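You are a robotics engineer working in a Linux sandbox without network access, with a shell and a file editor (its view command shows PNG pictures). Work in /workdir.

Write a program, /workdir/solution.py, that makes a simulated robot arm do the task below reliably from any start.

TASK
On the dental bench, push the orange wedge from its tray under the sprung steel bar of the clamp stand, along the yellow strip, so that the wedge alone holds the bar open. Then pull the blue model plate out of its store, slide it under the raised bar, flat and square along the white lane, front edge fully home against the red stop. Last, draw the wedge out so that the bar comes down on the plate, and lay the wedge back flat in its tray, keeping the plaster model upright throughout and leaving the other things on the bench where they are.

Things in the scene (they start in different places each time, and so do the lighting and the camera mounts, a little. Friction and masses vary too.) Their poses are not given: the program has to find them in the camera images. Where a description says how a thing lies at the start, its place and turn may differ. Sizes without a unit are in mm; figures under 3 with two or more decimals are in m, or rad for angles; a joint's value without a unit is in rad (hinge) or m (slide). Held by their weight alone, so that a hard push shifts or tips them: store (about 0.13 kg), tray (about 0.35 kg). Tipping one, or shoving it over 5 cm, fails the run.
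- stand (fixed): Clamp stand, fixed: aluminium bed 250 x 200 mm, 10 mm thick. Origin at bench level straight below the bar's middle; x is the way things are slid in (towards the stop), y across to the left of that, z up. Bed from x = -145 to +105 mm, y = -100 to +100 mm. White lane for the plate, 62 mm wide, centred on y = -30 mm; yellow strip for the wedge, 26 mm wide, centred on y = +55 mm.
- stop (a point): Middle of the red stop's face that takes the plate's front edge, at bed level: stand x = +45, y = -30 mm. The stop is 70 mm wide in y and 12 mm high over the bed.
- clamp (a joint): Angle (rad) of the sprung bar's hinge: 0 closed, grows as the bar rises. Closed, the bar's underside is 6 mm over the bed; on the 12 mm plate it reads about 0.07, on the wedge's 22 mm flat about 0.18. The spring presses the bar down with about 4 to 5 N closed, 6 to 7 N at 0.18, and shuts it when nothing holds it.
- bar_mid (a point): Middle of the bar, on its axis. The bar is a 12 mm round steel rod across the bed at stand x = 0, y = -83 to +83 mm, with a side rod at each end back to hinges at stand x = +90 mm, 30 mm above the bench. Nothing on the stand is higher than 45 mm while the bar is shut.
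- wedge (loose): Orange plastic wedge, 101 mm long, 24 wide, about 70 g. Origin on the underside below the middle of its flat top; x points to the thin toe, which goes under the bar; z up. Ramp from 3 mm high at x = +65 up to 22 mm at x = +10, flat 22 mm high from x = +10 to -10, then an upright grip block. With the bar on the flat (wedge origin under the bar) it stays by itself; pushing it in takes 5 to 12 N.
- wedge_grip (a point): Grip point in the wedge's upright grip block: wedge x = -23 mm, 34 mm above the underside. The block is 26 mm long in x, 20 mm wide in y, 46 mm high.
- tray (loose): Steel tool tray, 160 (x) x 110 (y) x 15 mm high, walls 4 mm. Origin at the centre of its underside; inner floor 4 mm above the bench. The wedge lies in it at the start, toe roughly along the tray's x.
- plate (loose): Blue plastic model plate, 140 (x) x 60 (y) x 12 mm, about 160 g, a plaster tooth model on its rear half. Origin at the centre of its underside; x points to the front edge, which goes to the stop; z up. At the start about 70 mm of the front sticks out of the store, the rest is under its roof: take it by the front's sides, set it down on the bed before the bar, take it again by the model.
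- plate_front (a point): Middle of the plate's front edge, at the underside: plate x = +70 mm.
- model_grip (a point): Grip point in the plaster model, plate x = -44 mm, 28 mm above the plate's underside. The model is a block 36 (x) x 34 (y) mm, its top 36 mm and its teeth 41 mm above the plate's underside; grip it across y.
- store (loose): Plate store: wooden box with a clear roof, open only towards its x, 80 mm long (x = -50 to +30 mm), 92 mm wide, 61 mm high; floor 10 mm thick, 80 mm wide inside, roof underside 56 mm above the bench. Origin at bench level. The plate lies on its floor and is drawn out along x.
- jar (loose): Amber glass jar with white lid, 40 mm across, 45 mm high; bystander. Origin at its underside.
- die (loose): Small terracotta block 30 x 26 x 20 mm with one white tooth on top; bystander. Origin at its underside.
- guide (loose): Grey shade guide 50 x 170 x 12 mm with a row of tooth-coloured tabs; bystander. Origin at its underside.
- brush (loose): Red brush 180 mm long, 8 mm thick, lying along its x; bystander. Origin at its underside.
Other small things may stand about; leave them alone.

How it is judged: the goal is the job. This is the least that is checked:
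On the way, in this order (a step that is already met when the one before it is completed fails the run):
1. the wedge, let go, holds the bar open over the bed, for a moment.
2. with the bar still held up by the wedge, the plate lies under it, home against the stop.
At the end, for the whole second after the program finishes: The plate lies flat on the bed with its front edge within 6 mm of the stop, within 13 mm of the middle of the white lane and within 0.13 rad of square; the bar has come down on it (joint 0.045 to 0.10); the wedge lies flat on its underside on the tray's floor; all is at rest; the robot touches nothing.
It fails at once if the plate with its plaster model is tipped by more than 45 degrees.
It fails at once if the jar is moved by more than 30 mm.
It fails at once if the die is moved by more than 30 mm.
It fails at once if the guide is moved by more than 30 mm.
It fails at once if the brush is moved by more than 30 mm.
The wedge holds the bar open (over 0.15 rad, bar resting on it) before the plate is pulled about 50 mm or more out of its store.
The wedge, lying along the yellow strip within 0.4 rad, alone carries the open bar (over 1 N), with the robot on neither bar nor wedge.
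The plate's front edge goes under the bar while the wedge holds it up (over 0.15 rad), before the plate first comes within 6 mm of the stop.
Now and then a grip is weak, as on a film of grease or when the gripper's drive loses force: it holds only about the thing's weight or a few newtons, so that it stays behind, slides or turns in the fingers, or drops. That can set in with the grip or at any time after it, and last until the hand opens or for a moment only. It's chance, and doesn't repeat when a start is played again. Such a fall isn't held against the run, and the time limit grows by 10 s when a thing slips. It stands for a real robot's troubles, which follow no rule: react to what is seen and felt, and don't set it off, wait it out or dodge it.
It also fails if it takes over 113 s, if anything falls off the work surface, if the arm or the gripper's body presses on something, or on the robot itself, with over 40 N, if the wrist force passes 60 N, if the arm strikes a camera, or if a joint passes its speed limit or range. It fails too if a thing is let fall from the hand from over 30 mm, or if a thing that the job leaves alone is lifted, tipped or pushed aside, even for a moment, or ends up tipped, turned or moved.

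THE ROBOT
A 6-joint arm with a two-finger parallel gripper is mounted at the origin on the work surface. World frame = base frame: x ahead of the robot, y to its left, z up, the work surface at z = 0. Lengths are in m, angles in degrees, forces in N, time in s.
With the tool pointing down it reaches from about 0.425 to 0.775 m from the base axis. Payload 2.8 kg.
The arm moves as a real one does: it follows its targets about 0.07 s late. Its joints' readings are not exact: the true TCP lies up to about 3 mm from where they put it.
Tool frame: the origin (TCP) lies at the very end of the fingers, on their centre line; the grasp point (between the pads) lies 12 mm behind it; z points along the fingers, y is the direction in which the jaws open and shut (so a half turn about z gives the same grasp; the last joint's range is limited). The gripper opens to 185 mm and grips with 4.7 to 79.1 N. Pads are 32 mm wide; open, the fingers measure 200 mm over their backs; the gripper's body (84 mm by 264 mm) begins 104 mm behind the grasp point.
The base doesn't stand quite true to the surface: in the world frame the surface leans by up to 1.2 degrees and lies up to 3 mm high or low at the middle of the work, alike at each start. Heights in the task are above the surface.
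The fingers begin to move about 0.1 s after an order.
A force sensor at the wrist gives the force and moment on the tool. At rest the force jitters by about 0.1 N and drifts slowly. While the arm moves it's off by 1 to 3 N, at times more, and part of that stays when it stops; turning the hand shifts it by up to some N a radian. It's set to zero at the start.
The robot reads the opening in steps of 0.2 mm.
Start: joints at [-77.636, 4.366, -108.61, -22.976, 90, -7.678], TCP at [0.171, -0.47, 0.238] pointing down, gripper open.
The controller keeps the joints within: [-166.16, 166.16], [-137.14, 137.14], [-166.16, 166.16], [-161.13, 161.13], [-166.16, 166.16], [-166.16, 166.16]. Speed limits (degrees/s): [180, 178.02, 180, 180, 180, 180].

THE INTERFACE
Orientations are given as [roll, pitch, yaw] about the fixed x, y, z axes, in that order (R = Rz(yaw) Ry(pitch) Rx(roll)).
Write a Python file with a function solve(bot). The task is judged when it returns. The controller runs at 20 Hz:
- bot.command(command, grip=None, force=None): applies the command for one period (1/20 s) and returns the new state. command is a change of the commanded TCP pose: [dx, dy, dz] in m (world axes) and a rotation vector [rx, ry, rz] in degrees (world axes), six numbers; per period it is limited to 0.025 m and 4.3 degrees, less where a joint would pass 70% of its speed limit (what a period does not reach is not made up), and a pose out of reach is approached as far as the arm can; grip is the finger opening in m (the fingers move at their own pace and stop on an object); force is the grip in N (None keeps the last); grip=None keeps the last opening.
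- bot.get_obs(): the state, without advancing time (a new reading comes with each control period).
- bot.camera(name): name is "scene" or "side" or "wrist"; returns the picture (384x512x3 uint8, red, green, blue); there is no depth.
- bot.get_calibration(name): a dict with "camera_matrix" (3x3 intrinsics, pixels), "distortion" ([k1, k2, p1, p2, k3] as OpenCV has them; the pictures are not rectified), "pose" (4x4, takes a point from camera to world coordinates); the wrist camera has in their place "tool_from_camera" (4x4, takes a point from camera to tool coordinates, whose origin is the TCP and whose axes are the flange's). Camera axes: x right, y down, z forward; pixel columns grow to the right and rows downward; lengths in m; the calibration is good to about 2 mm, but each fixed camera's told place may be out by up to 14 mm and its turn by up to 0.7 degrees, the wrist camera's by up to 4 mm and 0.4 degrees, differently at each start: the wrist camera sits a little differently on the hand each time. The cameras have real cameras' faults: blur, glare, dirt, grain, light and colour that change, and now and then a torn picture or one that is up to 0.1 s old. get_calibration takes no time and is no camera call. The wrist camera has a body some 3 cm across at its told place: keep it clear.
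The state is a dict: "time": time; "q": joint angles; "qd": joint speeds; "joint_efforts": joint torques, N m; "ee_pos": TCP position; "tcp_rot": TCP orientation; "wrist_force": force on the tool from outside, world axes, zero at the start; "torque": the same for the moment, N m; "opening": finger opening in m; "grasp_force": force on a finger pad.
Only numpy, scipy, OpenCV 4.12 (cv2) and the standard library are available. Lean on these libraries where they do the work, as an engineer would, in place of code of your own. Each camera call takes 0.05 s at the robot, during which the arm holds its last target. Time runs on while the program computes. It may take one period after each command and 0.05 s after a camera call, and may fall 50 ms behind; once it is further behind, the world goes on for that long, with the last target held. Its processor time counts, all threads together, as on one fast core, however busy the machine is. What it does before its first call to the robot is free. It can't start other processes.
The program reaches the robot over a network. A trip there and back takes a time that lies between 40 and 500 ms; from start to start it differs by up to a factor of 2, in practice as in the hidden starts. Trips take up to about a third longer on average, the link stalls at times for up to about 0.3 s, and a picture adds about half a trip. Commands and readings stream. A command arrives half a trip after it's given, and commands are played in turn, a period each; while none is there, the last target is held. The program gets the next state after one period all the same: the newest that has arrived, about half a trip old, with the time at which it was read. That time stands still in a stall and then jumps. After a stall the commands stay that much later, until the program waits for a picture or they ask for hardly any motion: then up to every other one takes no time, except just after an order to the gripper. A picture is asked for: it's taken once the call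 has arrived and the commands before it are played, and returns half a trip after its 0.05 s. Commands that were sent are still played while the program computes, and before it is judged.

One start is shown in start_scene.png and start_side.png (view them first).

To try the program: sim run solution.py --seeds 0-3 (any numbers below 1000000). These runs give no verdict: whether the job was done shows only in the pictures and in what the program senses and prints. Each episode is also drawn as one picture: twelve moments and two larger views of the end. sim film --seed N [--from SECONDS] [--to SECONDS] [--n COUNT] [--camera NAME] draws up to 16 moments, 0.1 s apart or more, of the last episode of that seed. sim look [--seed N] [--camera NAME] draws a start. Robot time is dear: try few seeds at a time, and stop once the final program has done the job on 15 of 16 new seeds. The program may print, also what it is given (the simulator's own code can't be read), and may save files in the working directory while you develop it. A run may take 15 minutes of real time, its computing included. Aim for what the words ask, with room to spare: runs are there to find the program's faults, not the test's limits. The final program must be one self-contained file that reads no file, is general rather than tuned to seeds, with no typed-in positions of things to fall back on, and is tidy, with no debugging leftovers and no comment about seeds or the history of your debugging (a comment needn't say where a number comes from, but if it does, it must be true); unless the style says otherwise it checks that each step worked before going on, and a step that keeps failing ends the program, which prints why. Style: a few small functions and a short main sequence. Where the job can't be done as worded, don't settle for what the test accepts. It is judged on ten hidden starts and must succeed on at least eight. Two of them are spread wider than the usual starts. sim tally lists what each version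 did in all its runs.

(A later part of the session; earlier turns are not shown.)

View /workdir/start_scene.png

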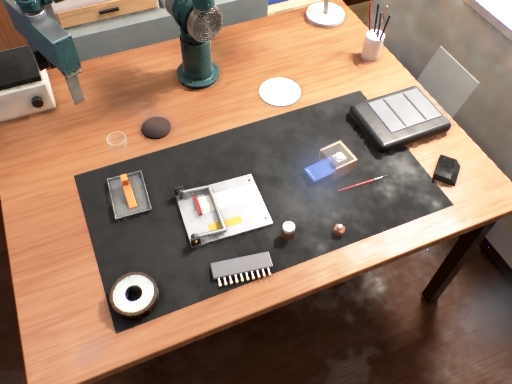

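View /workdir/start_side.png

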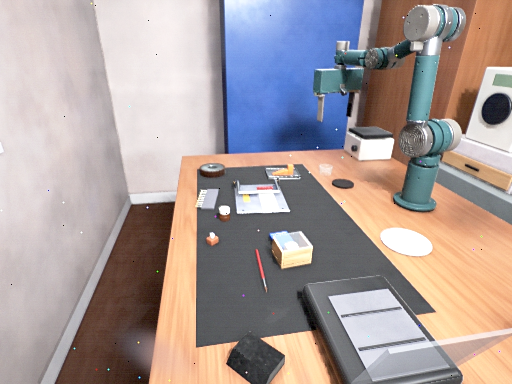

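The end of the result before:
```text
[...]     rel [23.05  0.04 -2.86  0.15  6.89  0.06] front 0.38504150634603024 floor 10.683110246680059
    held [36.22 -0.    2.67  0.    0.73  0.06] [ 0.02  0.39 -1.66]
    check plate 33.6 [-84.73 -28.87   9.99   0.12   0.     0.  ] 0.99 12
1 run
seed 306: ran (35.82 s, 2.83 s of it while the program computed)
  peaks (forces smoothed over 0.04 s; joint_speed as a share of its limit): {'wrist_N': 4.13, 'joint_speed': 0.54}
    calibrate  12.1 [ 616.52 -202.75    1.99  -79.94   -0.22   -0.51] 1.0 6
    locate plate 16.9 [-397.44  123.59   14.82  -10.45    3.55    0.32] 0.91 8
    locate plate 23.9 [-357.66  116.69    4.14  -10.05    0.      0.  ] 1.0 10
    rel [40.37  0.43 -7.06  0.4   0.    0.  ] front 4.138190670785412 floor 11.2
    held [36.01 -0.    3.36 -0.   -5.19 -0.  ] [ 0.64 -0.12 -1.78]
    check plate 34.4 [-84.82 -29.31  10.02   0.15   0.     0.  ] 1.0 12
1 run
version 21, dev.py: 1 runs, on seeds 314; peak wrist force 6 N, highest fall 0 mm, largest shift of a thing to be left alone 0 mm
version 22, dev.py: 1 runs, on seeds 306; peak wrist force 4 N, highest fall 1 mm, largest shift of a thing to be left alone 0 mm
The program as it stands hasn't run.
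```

```bash
cd /workdir && cat solution.py; sim tally | tail -30
```

```text
"""Wedge the clamp's bar open, slide the model plate home under it, and put the wedge back in its tray.

Things are found roughly by template matching and then exactly by fitting their outlines to wrist pictures.
Contact is stiff and the link is slow, so things are set down and pushed home in a light grip that limits the force.
Poses are 4x4 matrices in metres, in the stand's frame once that is measured; plain numbers are mm and degrees.
"""
from collections import namedtuple
from functools import partial
from itertools import chain, product
from operator import itemgetter

import cv2
import numpy as np
from numpy.linalg import inv, norm
from scipy.ndimage import map_coordinates
from scipy.optimize import least_squares
from scipy.spatial.transform import Rotation

cv2.setNumThreads(1)
MM = 1e-3
by_score = itemgetter(1)


class Failure(Exception):
    """The job cannot be finished; the message says why."""


class Upset(Failure):
    """A thing slipped or the hand met something; the step can be tried again."""


# ---------------------------------------------------------------- geometry

def frame(x=0, y=0, z=0, yaw=0, pitch=0, roll=0):
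    pose = np.eye(4)
    pose[:3, :3] = Rotation.from_euler("xyz", [roll, pitch, yaw], degrees=True).as_matrix()
    pose[:3, 3] = np.array([x, y, z]) * MM
    return pose


def numbers(pose):
    """The inverse of frame(): x, y, z, yaw, pitch, roll."""
    angles = Rotation.from_matrix(pose[:3, :3]).as_euler("xyz", degrees=True)
    return np.r_[pose[:3, 3] / MM, angles[::-1]]


def apply(pose, points):
    return points @ pose[:3, :3].T + pose[:3, 3]


def level(pose, z=None):
    """The pose laid flat, at its own height or at z."""
    x, y, height, yaw = numbers(pose)[:4]
    return frame(x, y, height if z is None else z, yaw)


def near(pose, other, mm, degrees):
    gap = abs(numbers(inv(other) @ pose))
    return np.all(gap[:3] < mm) and np.all(gap[3:] < degrees)


def wrap(angle):
    return (angle + 180) % 360 - 180


def box(xs, ys, zs):
    return np.array(list(product(xs, ys, zs))) * MM


# ---------------------------------------------------------------- models

# A shape is a list of convex parts, lowest first. `colour` is what the template search paints.
# `tint` lists mixes of R, G and B that fall off across the part's outline; a part without one only hides others.
Part = namedtuple("Part", "corners colour tint", defaults=[None])
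BRIGHT, DARK = [(.33, .33, .33)], [(-.33, -.33, -.33)]
RED, YELLOW, BLUE, NOT_BLUE = [(1, -1, 0)], [(.5, .5, -1)], [(-1, 0, 1)], [(1, 0, -1)]
ORANGE = RED + YELLOW  # red tells the wedge from the strip, but overexposure turns it yellow
MAT, STEEL, PLASTIC = (70, 70, 70), (150, 150, 150), (245, 155, 85)

BAR = [Part(box((-7, 7), (-90, 90), (16, 44)), STEEL)]  # open or shut
MARKINGS = [Part(box((-60, 40), (42, 68), (10,)), (240, 210, 90), YELLOW),
            Part(box((45, 55), (-65, 5), (10, 22)), (220, 70, 70), RED)]
STAND = [Part(box((-145, 105), (-100, 100), (10,)), (230, 230, 230), BRIGHT),
         *MARKINGS,
         Part(box((-6, 6), (-89, 89), (16, 28)), STEEL),
         *[Part(box((0, 90), (77 * s, 89 * s), (16, 36)), STEEL) for s in (-1, 1)],
         *[Part(box((76, 105), (78 * s, 106 * s), (10, 45)), MAT) for s in (-1, 1)]]
SOLE = Part(box((-36, -10), (-12, 12), (0, 3)), PLASTIC, ORANGE)
RAMP = Part(np.vstack([box((-10, 10), (-12, 12), (0, 22)), box((65,), (-12, 12), (0, 3))]), PLASTIC, ORANGE)
BLOCK = Part(box((-36, -10), (-10, 10), (0, 46)), PLASTIC, ORANGE)
SLAB = Part(box((-70, 70), (-30, 30), (0, 12)), (110, 140, 210), BLUE)
WHITE_LINE = Part(box((60.5, 63.5), (-25, 25), (12,)), (200, 205, 215), NOT_BLUE)
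MODEL = Part(box((-62, -26), (-17, 17), (12, 41)), (220, 220, 215))
STORE = Part(box((-80, 0), (-46, 46), (-10, 51)), (190, 175, 160))  # in the frame of the plate in it

Grip = namedtuple("Grip", "pose width force")  # fingertips in the thing's frame, mm between the pads, N
BY_BLOCK = Grip(frame(-27, 0, 26), 20, 40)
BY_FRONT = Grip(frame(36, 0, 3.5), 60, 55)
BY_MODEL = Grip(frame(-44, 0, 18), 34, 25)

# nose: x of the front end; light: weight of brightness in the search; turn: how far it may be turned from a guess;
# twins: poses that the search may mistake for one another; sides: how it may lie after falling over;
# aside: how the tool is shifted for the first of two looks
Thing = namedtuple("Thing", "name parts grip nose light turn twins sides aside")
WEDGE = Thing("wedge", [SOLE, RAMP, BLOCK], BY_BLOCK, nose=65, light=0, turn=90,
              twins=[frame(), frame(20, yaw=180), frame(32, yaw=180)],
              sides=[frame(z=12, roll=90), frame(z=12, roll=-90)], aside=frame(0, -60))
PLATE = Thing("plate", [SLAB, WHITE_LINE, MODEL], BY_MODEL, nose=70, light=0, turn=60,
              twins=[frame(x) for x in range(-30, 31, 10)], sides=[], aside=frame(-70))
STORED_PLATE = PLATE._replace(parts=[SLAB, WHITE_LINE, STORE, MODEL], grip=BY_FRONT, light=1.2, turn=180)


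def pads(opening):
    """The pads' end and rear edges as the wrist camera sees them (offsets measured on the robot)."""
    parts = []
    for s in -1, 1:
        face, back = s * opening / 2, s * (opening / 2 + 8)
        parts += [Part(box((-14, 18), (face,), (-3.8, -33)), MAT, DARK),
                  Part(box((16, 28), (face + 2 * s, back), (-8, -43)), MAT),
                  Part(box((-18, 28), (face, back), (-28, -43)), MAT)]
    return parts


def hand(opening):
    """What hides things from the wrist camera, in the tool frame."""
    fingers = [np.vstack([box((-17, 19), (s * opening / 2, s * (opening / 2 + 8)), (0,)),
                          box((-20, 22), (s * opening / 2, s * (opening / 2 + 18)), (-116,))]) for s in (-1, 1)]
    return [Part(corners, MAT) for corners in [*fingers, box((-42, 44), (-132, 132), (-152, -160))]]


# ---------------------------------------------------------------- vision

class View:
    """An undistorted picture and the pose it was taken from."""

    def __init__(self, image, lens, camera, tool=None, opening=None):
        self.matrix, self.camera, self.tool, self.opening = lens["camera_matrix"], camera, tool, opening
        self.image = cv2.undistort(cv2.medianBlur(image, 3), self.matrix, lens["distortion"]).astype(np.float32)

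    def pixels(self, points):
        """Where points given in the camera frame show in the picture."""
        rays = points @ self.matrix.T
        return rays[:, :2] / np.maximum(rays[:, 2:], .02)

    def cover(self, parts, pose, grow=0):
        """Mask of the pixels that the parts cover at `pose`."""
        mask = np.zeros(self.image.shape[:2], np.uint8)
        for part in parts:
            fill(mask, self.pixels(apply(inv(self.camera) @ pose, part.corners)), 1)
        return cv2.dilate(mask, np.ones((2 * grow + 1,) * 2, np.uint8))

    def erase(self, parts, pose):
        self.image[self.cover(parts, pose, 3) > 0] = MAT

    def erase_markings(self):
        """Greys out the stand's strip and stop, which pass for the wedge, except where the wedge's hue shows."""
        red, green, blue = cv2.split(cv2.blur(self.image, (3, 3)))
        hue = (green - blue) / np.maximum(red - blue, 1)
        orange = (hue > .17) & (hue < np.where(red > 252, .7, .53))
        marking = (self.cover(MARKINGS, frame(), 4) > 0) & (red > blue) & ~orange
        self.image[marking] = red[marking, None]


def fill(image, points, value):
    cv2.fillConvexPoly(image, cv2.convexHull(np.round(points * 16).astype(np.int32)), value, shift=4)


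def features(image, light):
    """Brightness (weighted by `light`), redness, warmth and blueness."""
    return np.maximum(cv2.transform(image, np.array([[light / 3] * 3, [1, -1, 0], [.7, 0, -.7], [-1.5, 0, 1.5]])), 0)


def correlate(image, template, mask):
    """Normalised correlation under a mask, damped where the image has little contrast."""
    def mean(values, kernel):
        return cv2.filter2D(values, -1, (kernel * mask / mask.sum()).astype(np.float32))

    template = template - template[mask > 0].mean(0)
    common = sum(mean(image[..., c], template[..., c]) for c in range(image.shape[2]))
    variance = mean((image ** 2).sum(2), 1) - (mean(image, 1) ** 2).sum(2)
    return common / np.sqrt((np.maximum(variance, 0) + 100) * (template[mask > 0] ** 2).sum(1).mean())


def search(view, parts, plane, extent, yaws, light, cell):
    """Rough (pose, score) of a shape on `plane` within +-extent (x, y) of its origin, on a grid of `cell` mm."""
    rim = int(16 / cell)
    size = int(max(norm(part.corners, axis=1).max() for part in parts) / MM / cell) + rim + 1
    half = (np.array(extent) / cell).astype(int) + size
    grid = np.array([[1, 0, -half[0]], [0, 1, -half[1]], [0, 0, 1 / (cell * MM)]])
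    warp = view.matrix @ (inv(view.camera) @ plane)[:3, [0, 1, 3]] @ grid
    top = cv2.warpPerspective(cv2.GaussianBlur(view.image, (3, 3), 0), warp, tuple(2 * half + 1),
                              flags=cv2.INTER_LINEAR | cv2.WARP_INVERSE_MAP, borderValue=MAT)
    top = features(top, light)
    eye = (inv(plane) @ view.camera)[:3, 3]
    found = []
    for yaw in yaws:
        template = np.full((2 * size + 1, 2 * size + 1, 4), (*MAT, 0), np.float32)
        for part in parts:
            corners = apply(frame(yaw=yaw), part.corners)
            shadow = eye + (corners - eye) * eye[2] / (eye[2] - corners[:, 2:])
            fill(template, shadow[:, :2] / (cell * MM) + size, (*part.colour, 1))
        mask = cv2.dilate(template[..., 3], cv2.getStructuringElement(cv2.MORPH_ELLIPSE, (2 * rim + 1,) * 2))
        scores = correlate(top, features(template[..., :3], light), mask)
        _, score, _, peak = cv2.minMaxLoc(scores[size:-size, size:-size])
        found.append((plane @ frame(*(np.array(peak) + size - half) * cell, yaw=yaw), score))
    return max(found, key=by_score)


def outline(view, parts, seen, hidden):
    """Yields (tint, model points, outward normals) along the visible outline of each part."""
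    pose = view.camera @ seen
    hidden = hidden | view.cover([part for part in parts if not part.tint], pose, 2)
    for part in [part for part in parts if part.tint]:
        corners = view.pixels(apply(seen, part.corners))
        ring = cv2.convexHull(corners.astype(np.float32), returnPoints=False).ravel()
        points, normals = [], []
        for a, b in zip(ring, np.roll(ring, -1)):
            side = corners[b] - corners[a]
            steps = np.arange(2, min(norm(side), 600) - 1, 3)[:, None] / max(norm(side), 1)
            points.append(part.corners[a] + steps * (part.corners[b] - part.corners[a]))
            normals.append(np.tile([side[1], -side[0]], (len(steps), 1)) / max(norm(side), 1))
        points, normals = np.vstack(points), np.vstack(normals)
        spots = view.pixels(apply(seen, points))
        rest = view.cover([other for other in parts if other.tint == part.tint and other is not part], pose)
        free = ((map_coordinates(hidden, (spots + 3 * normals).T[::-1], order=0, cval=1) == 0)
                & (map_coordinates(rest, (spots + .5 * normals).T[::-1], order=0) == 0))
        if free.any():
            yield part.tint, points[free], normals[free]


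def edges(view, parts, seen, hidden, reach):
    """Looks `reach` pixels to either side of the outline; rows of (model point, normal, edge pixel, clear or not)."""
    offsets = np.arange(-reach - 1, reach + 1.1, .5)
    inner = offsets[2:-2]
    found = [np.empty((0, 8))]
    for tint, points, normals in outline(view, parts, seen, hidden):
        spots = view.pixels(apply(seen, points))
        lines = (spots[:, None] + offsets[:, None] * normals[:, None]).astype(np.float32)
        colours = cv2.remap(view.image, lines, None, cv2.INTER_LINEAR, borderMode=cv2.BORDER_REPLICATE)
        for mix in tint:
            profile = np.maximum.accumulate((colours @ mix)[:, ::-1], 1)[:, ::-1]  # fills in marks inside the outline
            drop = profile[:, :-4] - profile[:, 4:]
            if np.percentile(drop.max(1), 30) > 10:
                break
        weight = (abs(inner - inner[drop.argmax(1), None]) <= 1.5) * drop ** 2 + 1e-9
        shift = (weight * inner).sum(1) / weight.sum(1)
        clear = drop.max(1) > max(4, .1 * np.percentile(drop.max(1), 75))
        found.append(np.c_[points, normals, spots + shift[:, None] * normals, clear])
    return np.vstack(found)


def fit(shots, seen, spread, reaches=(9, 5, 3)):
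    """Fits outlines to pictures; returns the parameters and the share of the outline that matches.

    shots: (view, parts, mask of hidden pixels); seen(parameters, view): the shape's pose in the camera frame;
    spread: how far from zero each parameter is expected to be.
    """
    def misses(guess):
        """Pixels from outline to edge. The last parameter is how far light bleeds over an edge."""
        gaps = [(rows[:, 5:7] - view.pixels(apply(seen(guess[:-1], view), rows[:, :3]))) * rows[:, 3:5]
                for (view, _, _), rows in zip(shots, found)]
        return np.vstack(gaps).sum(1) - guess[-1]

    spread = np.r_[spread, .15]
    guess = np.zeros(len(spread))
    for reach in reaches:
        found = [edges(view, parts, seen(guess[:-1], view), hidden, reach) for view, parts, hidden in shots]
        clear, soft = np.vstack(found)[:, 7], reach / 4
        if clear.sum() < 15:
            return guess[:-1], 0
        guess = least_squares(lambda g: np.r_[.5 * clear * soft * np.arctan(misses(g) / soft), g / spread], guess,
                              method="lm", x_scale=spread, ftol=1e-3, max_nfev=8 * len(guess)).x
    return guess[:-1], np.mean(clear * (abs(misses(guess)) < 1.5))


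def refine(views, parts, pose, spread, screens=()):
    """Exact (pose, match) of a shape that is near `pose`. screens: (parts, pose) of what may hide it."""
    shots = [(view, parts, sum(view.cover(*screen, 2) for screen in [(hand(view.opening), view.tool), *screens]))
             for view in views]
    change, match = fit(shots, lambda p, view: inv(view.camera) @ pose @ frame(*p), spread)
    return pose @ frame(*change), match


# ---------------------------------------------------------------- robot

TICK = .05
DOWN = frame(roll=180)
FAST, STEADY, GENTLE = 1.6, .9, .45  # peak accelerations, m/s^2
LIGHT = 5                            # N: a grip in which a thing slides before contact forces grow


class Robot:
    """Moves the tool and takes pictures; poses are in the frame `origin`."""

    def __init__(self, bot):
        self.bot, self.origin = bot, frame()
        self.lens = bot.get_calibration("wrist")
        self.mount = self.lens["tool_from_camera"]
        self.held = frame()  # the tool's pose on the thing last taken
        self.width = None    # of the thing in the fingers
        self.wait(.2)
        self.target = self.tool()  # in the world frame

    def state(self, name):
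        return self.bot.get_obs()[name]

    def opening(self):
        return self.state("opening") / MM

    def tool(self):
        return inv(self.origin) @ frame(*self.state("ee_pos") / MM, *self.state("tcp_rot")[::-1])
< truncated lines 312-462 >
...ange[6:]) @ robot.mount
    robot.origin = stand @ frame(*change[:6])


def hover(robot, thing, pose, turn=0):
    """Looks down on the grip of the thing at `pose`, with the hand ready to take it."""
    robot.travel(robot.reachable(level(pose @ thing.grip.pose, 85) @ frame(yaw=turn) @ DOWN),
                 thing.grip.width + 18 + abs(turn))
    return robot.look()


def best_fit(views, thing, starts, screens):
    """The best (pose, match) from several starting poses; the thing may be tilted."""
    starts = [refine(views[-1:], thing.parts, pose, [8, 8, 1, 8, .5, .5], screens)[0] for pose in starts]
    return max((refine(views, thing.parts, pose, [5, 5, 6, 5, 5, 5], screens) for pose in starts), key=by_score)


def measure(views, thing, rough, screens):
    """(pose, match) of a thing seen in two views: flat, tilted or fallen over, whichever fits best."""
    pose, match = best_fit(views, thing, [rough @ twin for twin in thing.twins], screens)
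    flat, flat_match = refine(views, thing.parts, level(pose), [5, 5, 4, 5, .3, .3], screens)
    fits = [(pose, match), (level(flat), flat_match + .05)]  # lying flat is the likeliest
    for side in thing.sides if match < .85 else []:
        fallen = [part._replace(corners=apply(side, part.corners)) for part in thing.parts]
        start, _ = search(views[0], fallen, rough, (50, 50), range(0, 360, 10), thing.light, 4)
        fits.append(best_fit(views, thing, [start @ side], screens))
    return max(fits, key=by_score)


def locate(robot, thing, guess, screens=()):
    """Searches round `guess` and measures the thing; tries other angles, as glare changes with the view."""
    best, match, height, extent = None, 0, 140, 110
    for turn in 0, -40, 50:
        robot.travel(robot.reachable(level(guess, height) @ frame(yaw=turn) @ DOWN) @ thing.aside, 185)
        wide = robot.look()
        wide.erase_markings()
        yaws = range(-thing.turn, thing.turn, 10)
        rough, _ = search(wide, thing.parts, level(guess, 6), (extent, extent), yaws, thing.light, 4)
        if robot.reaches(rough @ thing.grip.pose):
            views = [wide, hover(robot, thing, rough, turn)]
            best, match = max((best, match), measure(views, thing, rough, [(BAR, frame()), *screens]), key=by_score)
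        if match > .75:
            break
        if match > .62:
            guess, height, extent = level(best), 140, 40
        else:
            height, extent = (230, 220) if height == 140 else (140, 110)
    if match < .68:
        raise Failure(f"cannot find the {thing.name}")
    return best


def seek(robot, thing, world_guesses, z):
    """Measures a thing that lies flat at about height z, at the first of the guesses that bears a closer look."""
    for guess in world_guesses:
        try:
            pose = locate(robot, thing, inv(robot.origin) @ guess)
            return level(pose, np.clip(numbers(pose)[2], z - 1.2, z + 1.2))
        except Failure as failure:
            print(f"at {robot.state('time'):.0f} s, at the likeliest place: {failure}")
    raise Failure(f"cannot find the {thing.name} anywhere on the bench")


def check(robot, thing, pose, screens=()):
    """Where the thing that should be lying flat at `pose` really is."""
    view = hover(robot, thing, pose)
    rough, _ = search(view, thing.parts, pose, (25, 12), (-8, 0, 8), thing.light, 3)
    found, match = refine([view], thing.parts, rough, [5, 5, .3, 5, .2, .2], [(BAR, frame()), *screens])
    enough = .55 if near(found, pose, 4, 4) else .75
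    return level(found) if match > enough else locate(robot, thing, pose, screens)


# ---------------------------------------------------------------- handling

CARRY, CARRY_HIGH = 53, 67  # underside of a carried thing: clear of hinges and jar; clear of store and wedge too
WEDGE_READY, WEDGE_IN = frame(-85, 55, 10), frame(-2, 55, 10)
PLATE_READY, PLATE_HOME = frame(-85, -30, 10), frame(-25, -30, 10)


def take(robot, thing, pose):
    grip = thing.grip
    tool = robot.reachable(pose @ grip.pose @ DOWN)
    robot.held = inv(pose) @ tool
    robot.travel(frame(z=80 - numbers(tool)[2]) @ tool, grip.width + 18)
    robot.move(tool, STEADY)
    width = robot.fingers(0, grip.force)
    if abs(width - grip.width) > 3:
        raise Upset(f"the fingers closed to {width:.0f} mm, not {grip.width} mm")
    robot.width = width


def release(robot, thing):
    robot.width = None
    robot.fingers(max(robot.opening(), thing.grip.width) + 16)


def transfer(robot, pose, goal, height=CARRY):
    robot.carry(level(pose, height), STEADY)
    robot.carry(level(goal, height), STEADY)


def lower(robot, thing, pose):
    """Rests the held thing at `pose`, easing the grip so that an error in height only slides it in the fingers."""
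    robot.wait(TICK, force=.4 * thing.grip.force)
    robot.carry(frame(z=3) @ pose, GENTLE)
    robot.wait(.15, force=LIGHT)
    robot.carry(frame(z=-1) @ pose, GENTLE / 4)


def confirm_hold(robot, thing):
    """Checks in a picture that the thing still sits in the fingers as it was taken."""
    if thing is WEDGE and robot.held[0, 0] < 0:  # taken with the hand turned round, it is hidden by the fingers
        return
    enough = .4 if thing is WEDGE else .6  # glare often bleaches the wedge's ramp
    for _ in range(2):
        view = robot.look()
        expected = view.tool @ inv(robot.held)
        pose, match = refine([view], thing.parts, expected, [4, 1, 1, 1, 3, .5], [(BAR, frame())])
        if match > enough and near(pose, expected, 4, 4):
            return
    raise Upset("it has shifted in the fingers")


def clear_of_bar(robot, thing, pose):
    """Draws the held thing back if its front lies under the bar; returns its pose."""
    nose = numbers(pose @ frame(thing.nose))[0]
    if nose < -8 or not near(pose, frame(-35, 0, 10), (45, 80, 4), (50, 4, 4)):
        return pose
    robot.carry(frame(z=1.5) @ pose, GENTLE)
    pose = pose @ frame(-nose - 20, 0, 1.5)
    robot.carry(pose, GENTLE / 3, limit=35)
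    confirm_hold(robot, thing)
    return pose


def abandon(robot, thing):
    """After an upset, puts down whatever is still in the fingers; returns about where the thing is."""
    pose = robot.tool() @ inv(robot.held)
    robot.wait(.3, force=LIGHT)
    if robot.width and robot.opening() > 10:
        robot.sink(numbers(pose)[2] - 10)
    release(robot, thing)
    return pose


def persist(robot, job, pose, thing_at, act, done, screens=()):
    """Takes the thing, acts, lets go and looks, until the thing's pose is `done`; returns that pose."""
    for _ in range(6):
        thing = thing_at(pose)
        try:
            take(robot, thing, pose)
            pose = act(thing, pose)
            release(robot, thing)
            pose = check(robot, thing_at(pose), pose, screens)
        except Upset as upset:
            print(f"{job}, at {robot.state('time'):.0f} s: {upset}")
            pose = level(abandon(robot, thing))
            pose = locate(robot, thing_at(pose), pose, screens)
        if done(pose):
            return pose
    raise Failure(f"{job} keeps failing")


# ---------------------------------------------------------------- the job

def wedge_at(robot, pose):
    """The wedge with a grip to suit how it lies: on its side, by the block's ends with the hand leaning over."""
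    roll = numbers(pose)[5]
    if abs(roll) < 45:
        return WEDGE
    up = np.sign(roll)
    grips = [frame(-23, 3 * up, 37.3, roll=-45 * up) @ frame(yaw=yaw) for yaw in (-90, 90)]
    return WEDGE._replace(grip=Grip(min(grips, key=lambda grip: abs(robot.wrist_turn(pose @ grip @ DOWN))), 26, 50))


def stand_up(robot, thing, pose):
    """Turns the held wedge from its side onto its underside, where it lies."""
    goal = level(pose @ frame(z=20), numbers(pose)[2] - 12)
    if not robot.reaches(goal @ robot.held):
        raise Failure("the wedge has fallen on its side where the arm cannot stand it up")
    robot.carry(frame(z=25) @ pose, STEADY)
    robot.carry(frame(z=20) @ goal, STEADY)
    lower(robot, thing, goal)
    return goal


def prop_bar(robot, wedge):
    """Pushes the wedge along the strip until the bar rests on its flat; returns its pose."""
    def act(thing, pose):
        if thing is not WEDGE:
            return stand_up(robot, thing, pose)
        lift = 2.5
        if not near(pose, frame(-45, 55, 10), (55, 8, 4), 10):
            transfer(robot, clear_of_bar(robot, thing, pose), WEDGE_READY)
            confirm_hold(robot, thing)
            pose, unloaded = WEDGE_READY, robot.state("wrist_force")[2]
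            robot.wait(TICK, force=LIGHT)
            robot.carry(frame(z=lift) @ pose, GENTLE)
            robot.wait(.4, force=thing.grip.force)
            if robot.state("wrist_force")[2] > unloaded + 2:  # dragging on the bed would hold the arm back
                lift += 3.5
        robot.carry(frame(numbers(pose)[0], 55, 10 + lift), GENTLE)
        robot.carry(frame(z=lift) @ WEDGE_IN, GENTLE / 3, limit=35)
        robot.wait(.15)
        return WEDGE_IN

    return persist(robot, "wedging the bar", wedge, partial(wedge_at, robot), act,
                   lambda pose: near(pose, WEDGE_IN, 4.5, 6))


def plate_height(start, store):
    """How high to carry the plate to the lane: above store and wedge only if its straight way would graze them."""
    def footprint(corners, pose):
        return cv2.convexHull((apply(pose, corners)[:, :2] / MM).astype(np.float32))

    swept = box((-76, 76), (-38, 38), (0,))
    way = [footprint(swept, frame(*step)) for step in np.linspace(numbers(level(start)), numbers(PLATE_READY), 20)]
    obstacles = [footprint(STORE.corners, store), footprint(BLOCK.corners, WEDGE_IN)]
    return CARRY_HIGH if any(cv2.intersectConvexConvex(a, b)[0] > 0 for a, b in product(way, obstacles)) else CARRY


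def draw_from_store(robot, thing, pose, store):
    """Levels the held plate just off the store's floor and draws it right out; returns its pose."""
    out, floor, lift = numbers(inv(store) @ pose)[0], numbers(store)[2], 2.5
    if 8 < out < 69 and numbers(pose @ frame(62))[2] < floor - 3.5:  # tipped over the floor's edge, nose on the bench
        pose = level(pose, floor) @ frame(-out, pitch=np.degrees(10 / (70 + out))) @ frame(out)
        robot.held, lift = inv(pose) @ robot.goal(), 1.5
    pose = level(pose, floor + lift)
    robot.carry(pose, GENTLE)
    pose = pose @ frame(83 - out)
    robot.carry(pose, GENTLE / 2)
    confirm_hold(robot, thing)
    return pose


def fetch_plate(robot, thing, pose, store):
    """Draws the held plate out of whatever it lies under and rests it on the lane before the bar."""
    if near(pose, store, (80, 40, 30), 45):
        pose = draw_from_store(robot, thing, pose, store)
    else:
        pose = clear_of_bar(robot, thing, pose)
    transfer(robot, pose, PLATE_READY, plate_height(pose, store))
    lower(robot, thing, PLATE_READY)
    return PLATE_READY


def push_home(robot, pose):
    """Slides the held plate along the lane; the fingers go on a little, slipping, once it is against the stop."""
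    short = frame(-4, 0, 2) @ PLATE_HOME
    robot.carry(frame(min(numbers(pose)[0] - numbers(short)[0], 0)) @ short, GENTLE)
    robot.carry(short, GENTLE / 2)
    robot.wait(.15, force=LIGHT)
    robot.carry(frame(5) @ PLATE_HOME, GENTLE / 12)
    robot.wait(.2)
    return PLATE_HOME


def is_home(plate):
    return near(plate, PLATE_HOME, (2, 5, 4), 3)


def load_plate(robot, store):
    """Brings the plate, which lies in the store at the pose `store`, home against the stop."""
    def thing_at(pose):
        return PLATE._replace(grip=BY_FRONT) if near(pose, store, (69, 40, 30), 45) else PLATE

    def act(thing, pose):
        on_lane = thing is PLATE and near(pose, frame(-65, -30, 10), (48, 14, 4), 12)
        return push_home(robot, pose) if on_lane else fetch_plate(robot, thing, pose, store)

    persist(robot, "loading the plate", store, thing_at, act, is_home, [([STORE], store)])


def return_wedge(robot, wedge, place):
    """Lays the wedge on the patch of the tray's floor that it came from, whichever way round suits the wrist."""
    places = [place, place @ frame(29, yaw=180)]

    def act(thing, pose):
        if thing is not WEDGE:
            return stand_up(robot, thing, pose)
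        goal = min(places, key=lambda option: abs(robot.wrist_turn(option @ robot.held)))
        transfer(robot, clear_of_bar(robot, thing, pose), goal)
        lower(robot, thing, goal)
        return goal

    persist(robot, "returning the wedge", wedge, partial(wedge_at, robot), act,
            lambda pose: any(near(pose, option, 5, 5) for option in places))


def solve(bot):
    robot = Robot(bot)
    try:
        stands, plates, wedges = survey(robot)
        calibrate(robot, stands)
        in_tray = seek(robot, WEDGE, wedges, 4)
        under_bar = prop_bar(robot, in_tray)
        load_plate(robot, seek(robot, STORED_PLATE, plates, 10))
        return_wedge(robot, check(robot, WEDGE, under_bar), in_tray)
        if not is_home(check(robot, PLATE, PLATE_HOME)):
            raise Failure("the plate moved when the bar came down")
        print("done: the plate is clamped and the wedge is back in its tray")
    except Failure as failure:
        print(f"stopped: {failure}")
versions 1-10: 19 runs
version 11, dev.py: 1 runs, on seeds 2; peak wrist force 9 N, highest fall 1 mm, largest shift of a thing to be left alone 0 mm
version 12, dev.py: 1 runs, on seeds 3; peak wrist force 17 N, highest fall 4 mm, largest shift of a thing to be left alone 0 mm
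version 13, dev.py: 8 runs, on seeds 103,109-110,131,145-146,170,172; peak wrist force 4 N, highest fall 0 mm, largest shift of a thing to be left alone 0 mm
version 14, dev.py: 5 runs, on seeds 110,145-146,170,172; peak wrist force 15 N, highest fall 1 mm, largest shift of a thing to be left alone 0 mm
version 15, dev.py: 3 runs, on seeds 103,146,170; peak wrist force 18 N, highest fall 0 mm, largest shift of a thing to be left alone 0 mm
version 16, solution.py: 8 runs, on seeds 200-207; peak wrist force 12 N, highest fall 1 mm, largest shift of a thing to be left alone 0 mm
version 17, dev.py: 1 runs, on seeds 200; peak wrist force 4 N, highest fall 0 mm, largest shift of a thing to be left alone 0 mm
version 18, dev.py: 1 runs, on seeds 200; peak wrist force 4 N, highest fall 0 mm, largest shift of a thing to be left alone 0 mm
version 19, solution.py: 18 runs, on seeds 200,207,300-315; peak wrist force 23 N, highest fall 2 mm, largest shift of a thing to be left alone 39 mm
version 20, dev.py: 1 runs, on seeds 315; peak wrist force 4 N, highest fall 2 mm, largest shift of a thing to be left alone 0 mm
version 21, dev.py: 1 runs, on seeds 314; peak wrist force 6 N, highest fall 0 mm, largest shift of a thing to be left alone 0 mm
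version 22, dev.py: 1 runs, on seeds 306; peak wrist force 4 N, highest fall 1 mm, largest shift of a thing to be left alone 0 mm
The program as it stands hasn't run.
```

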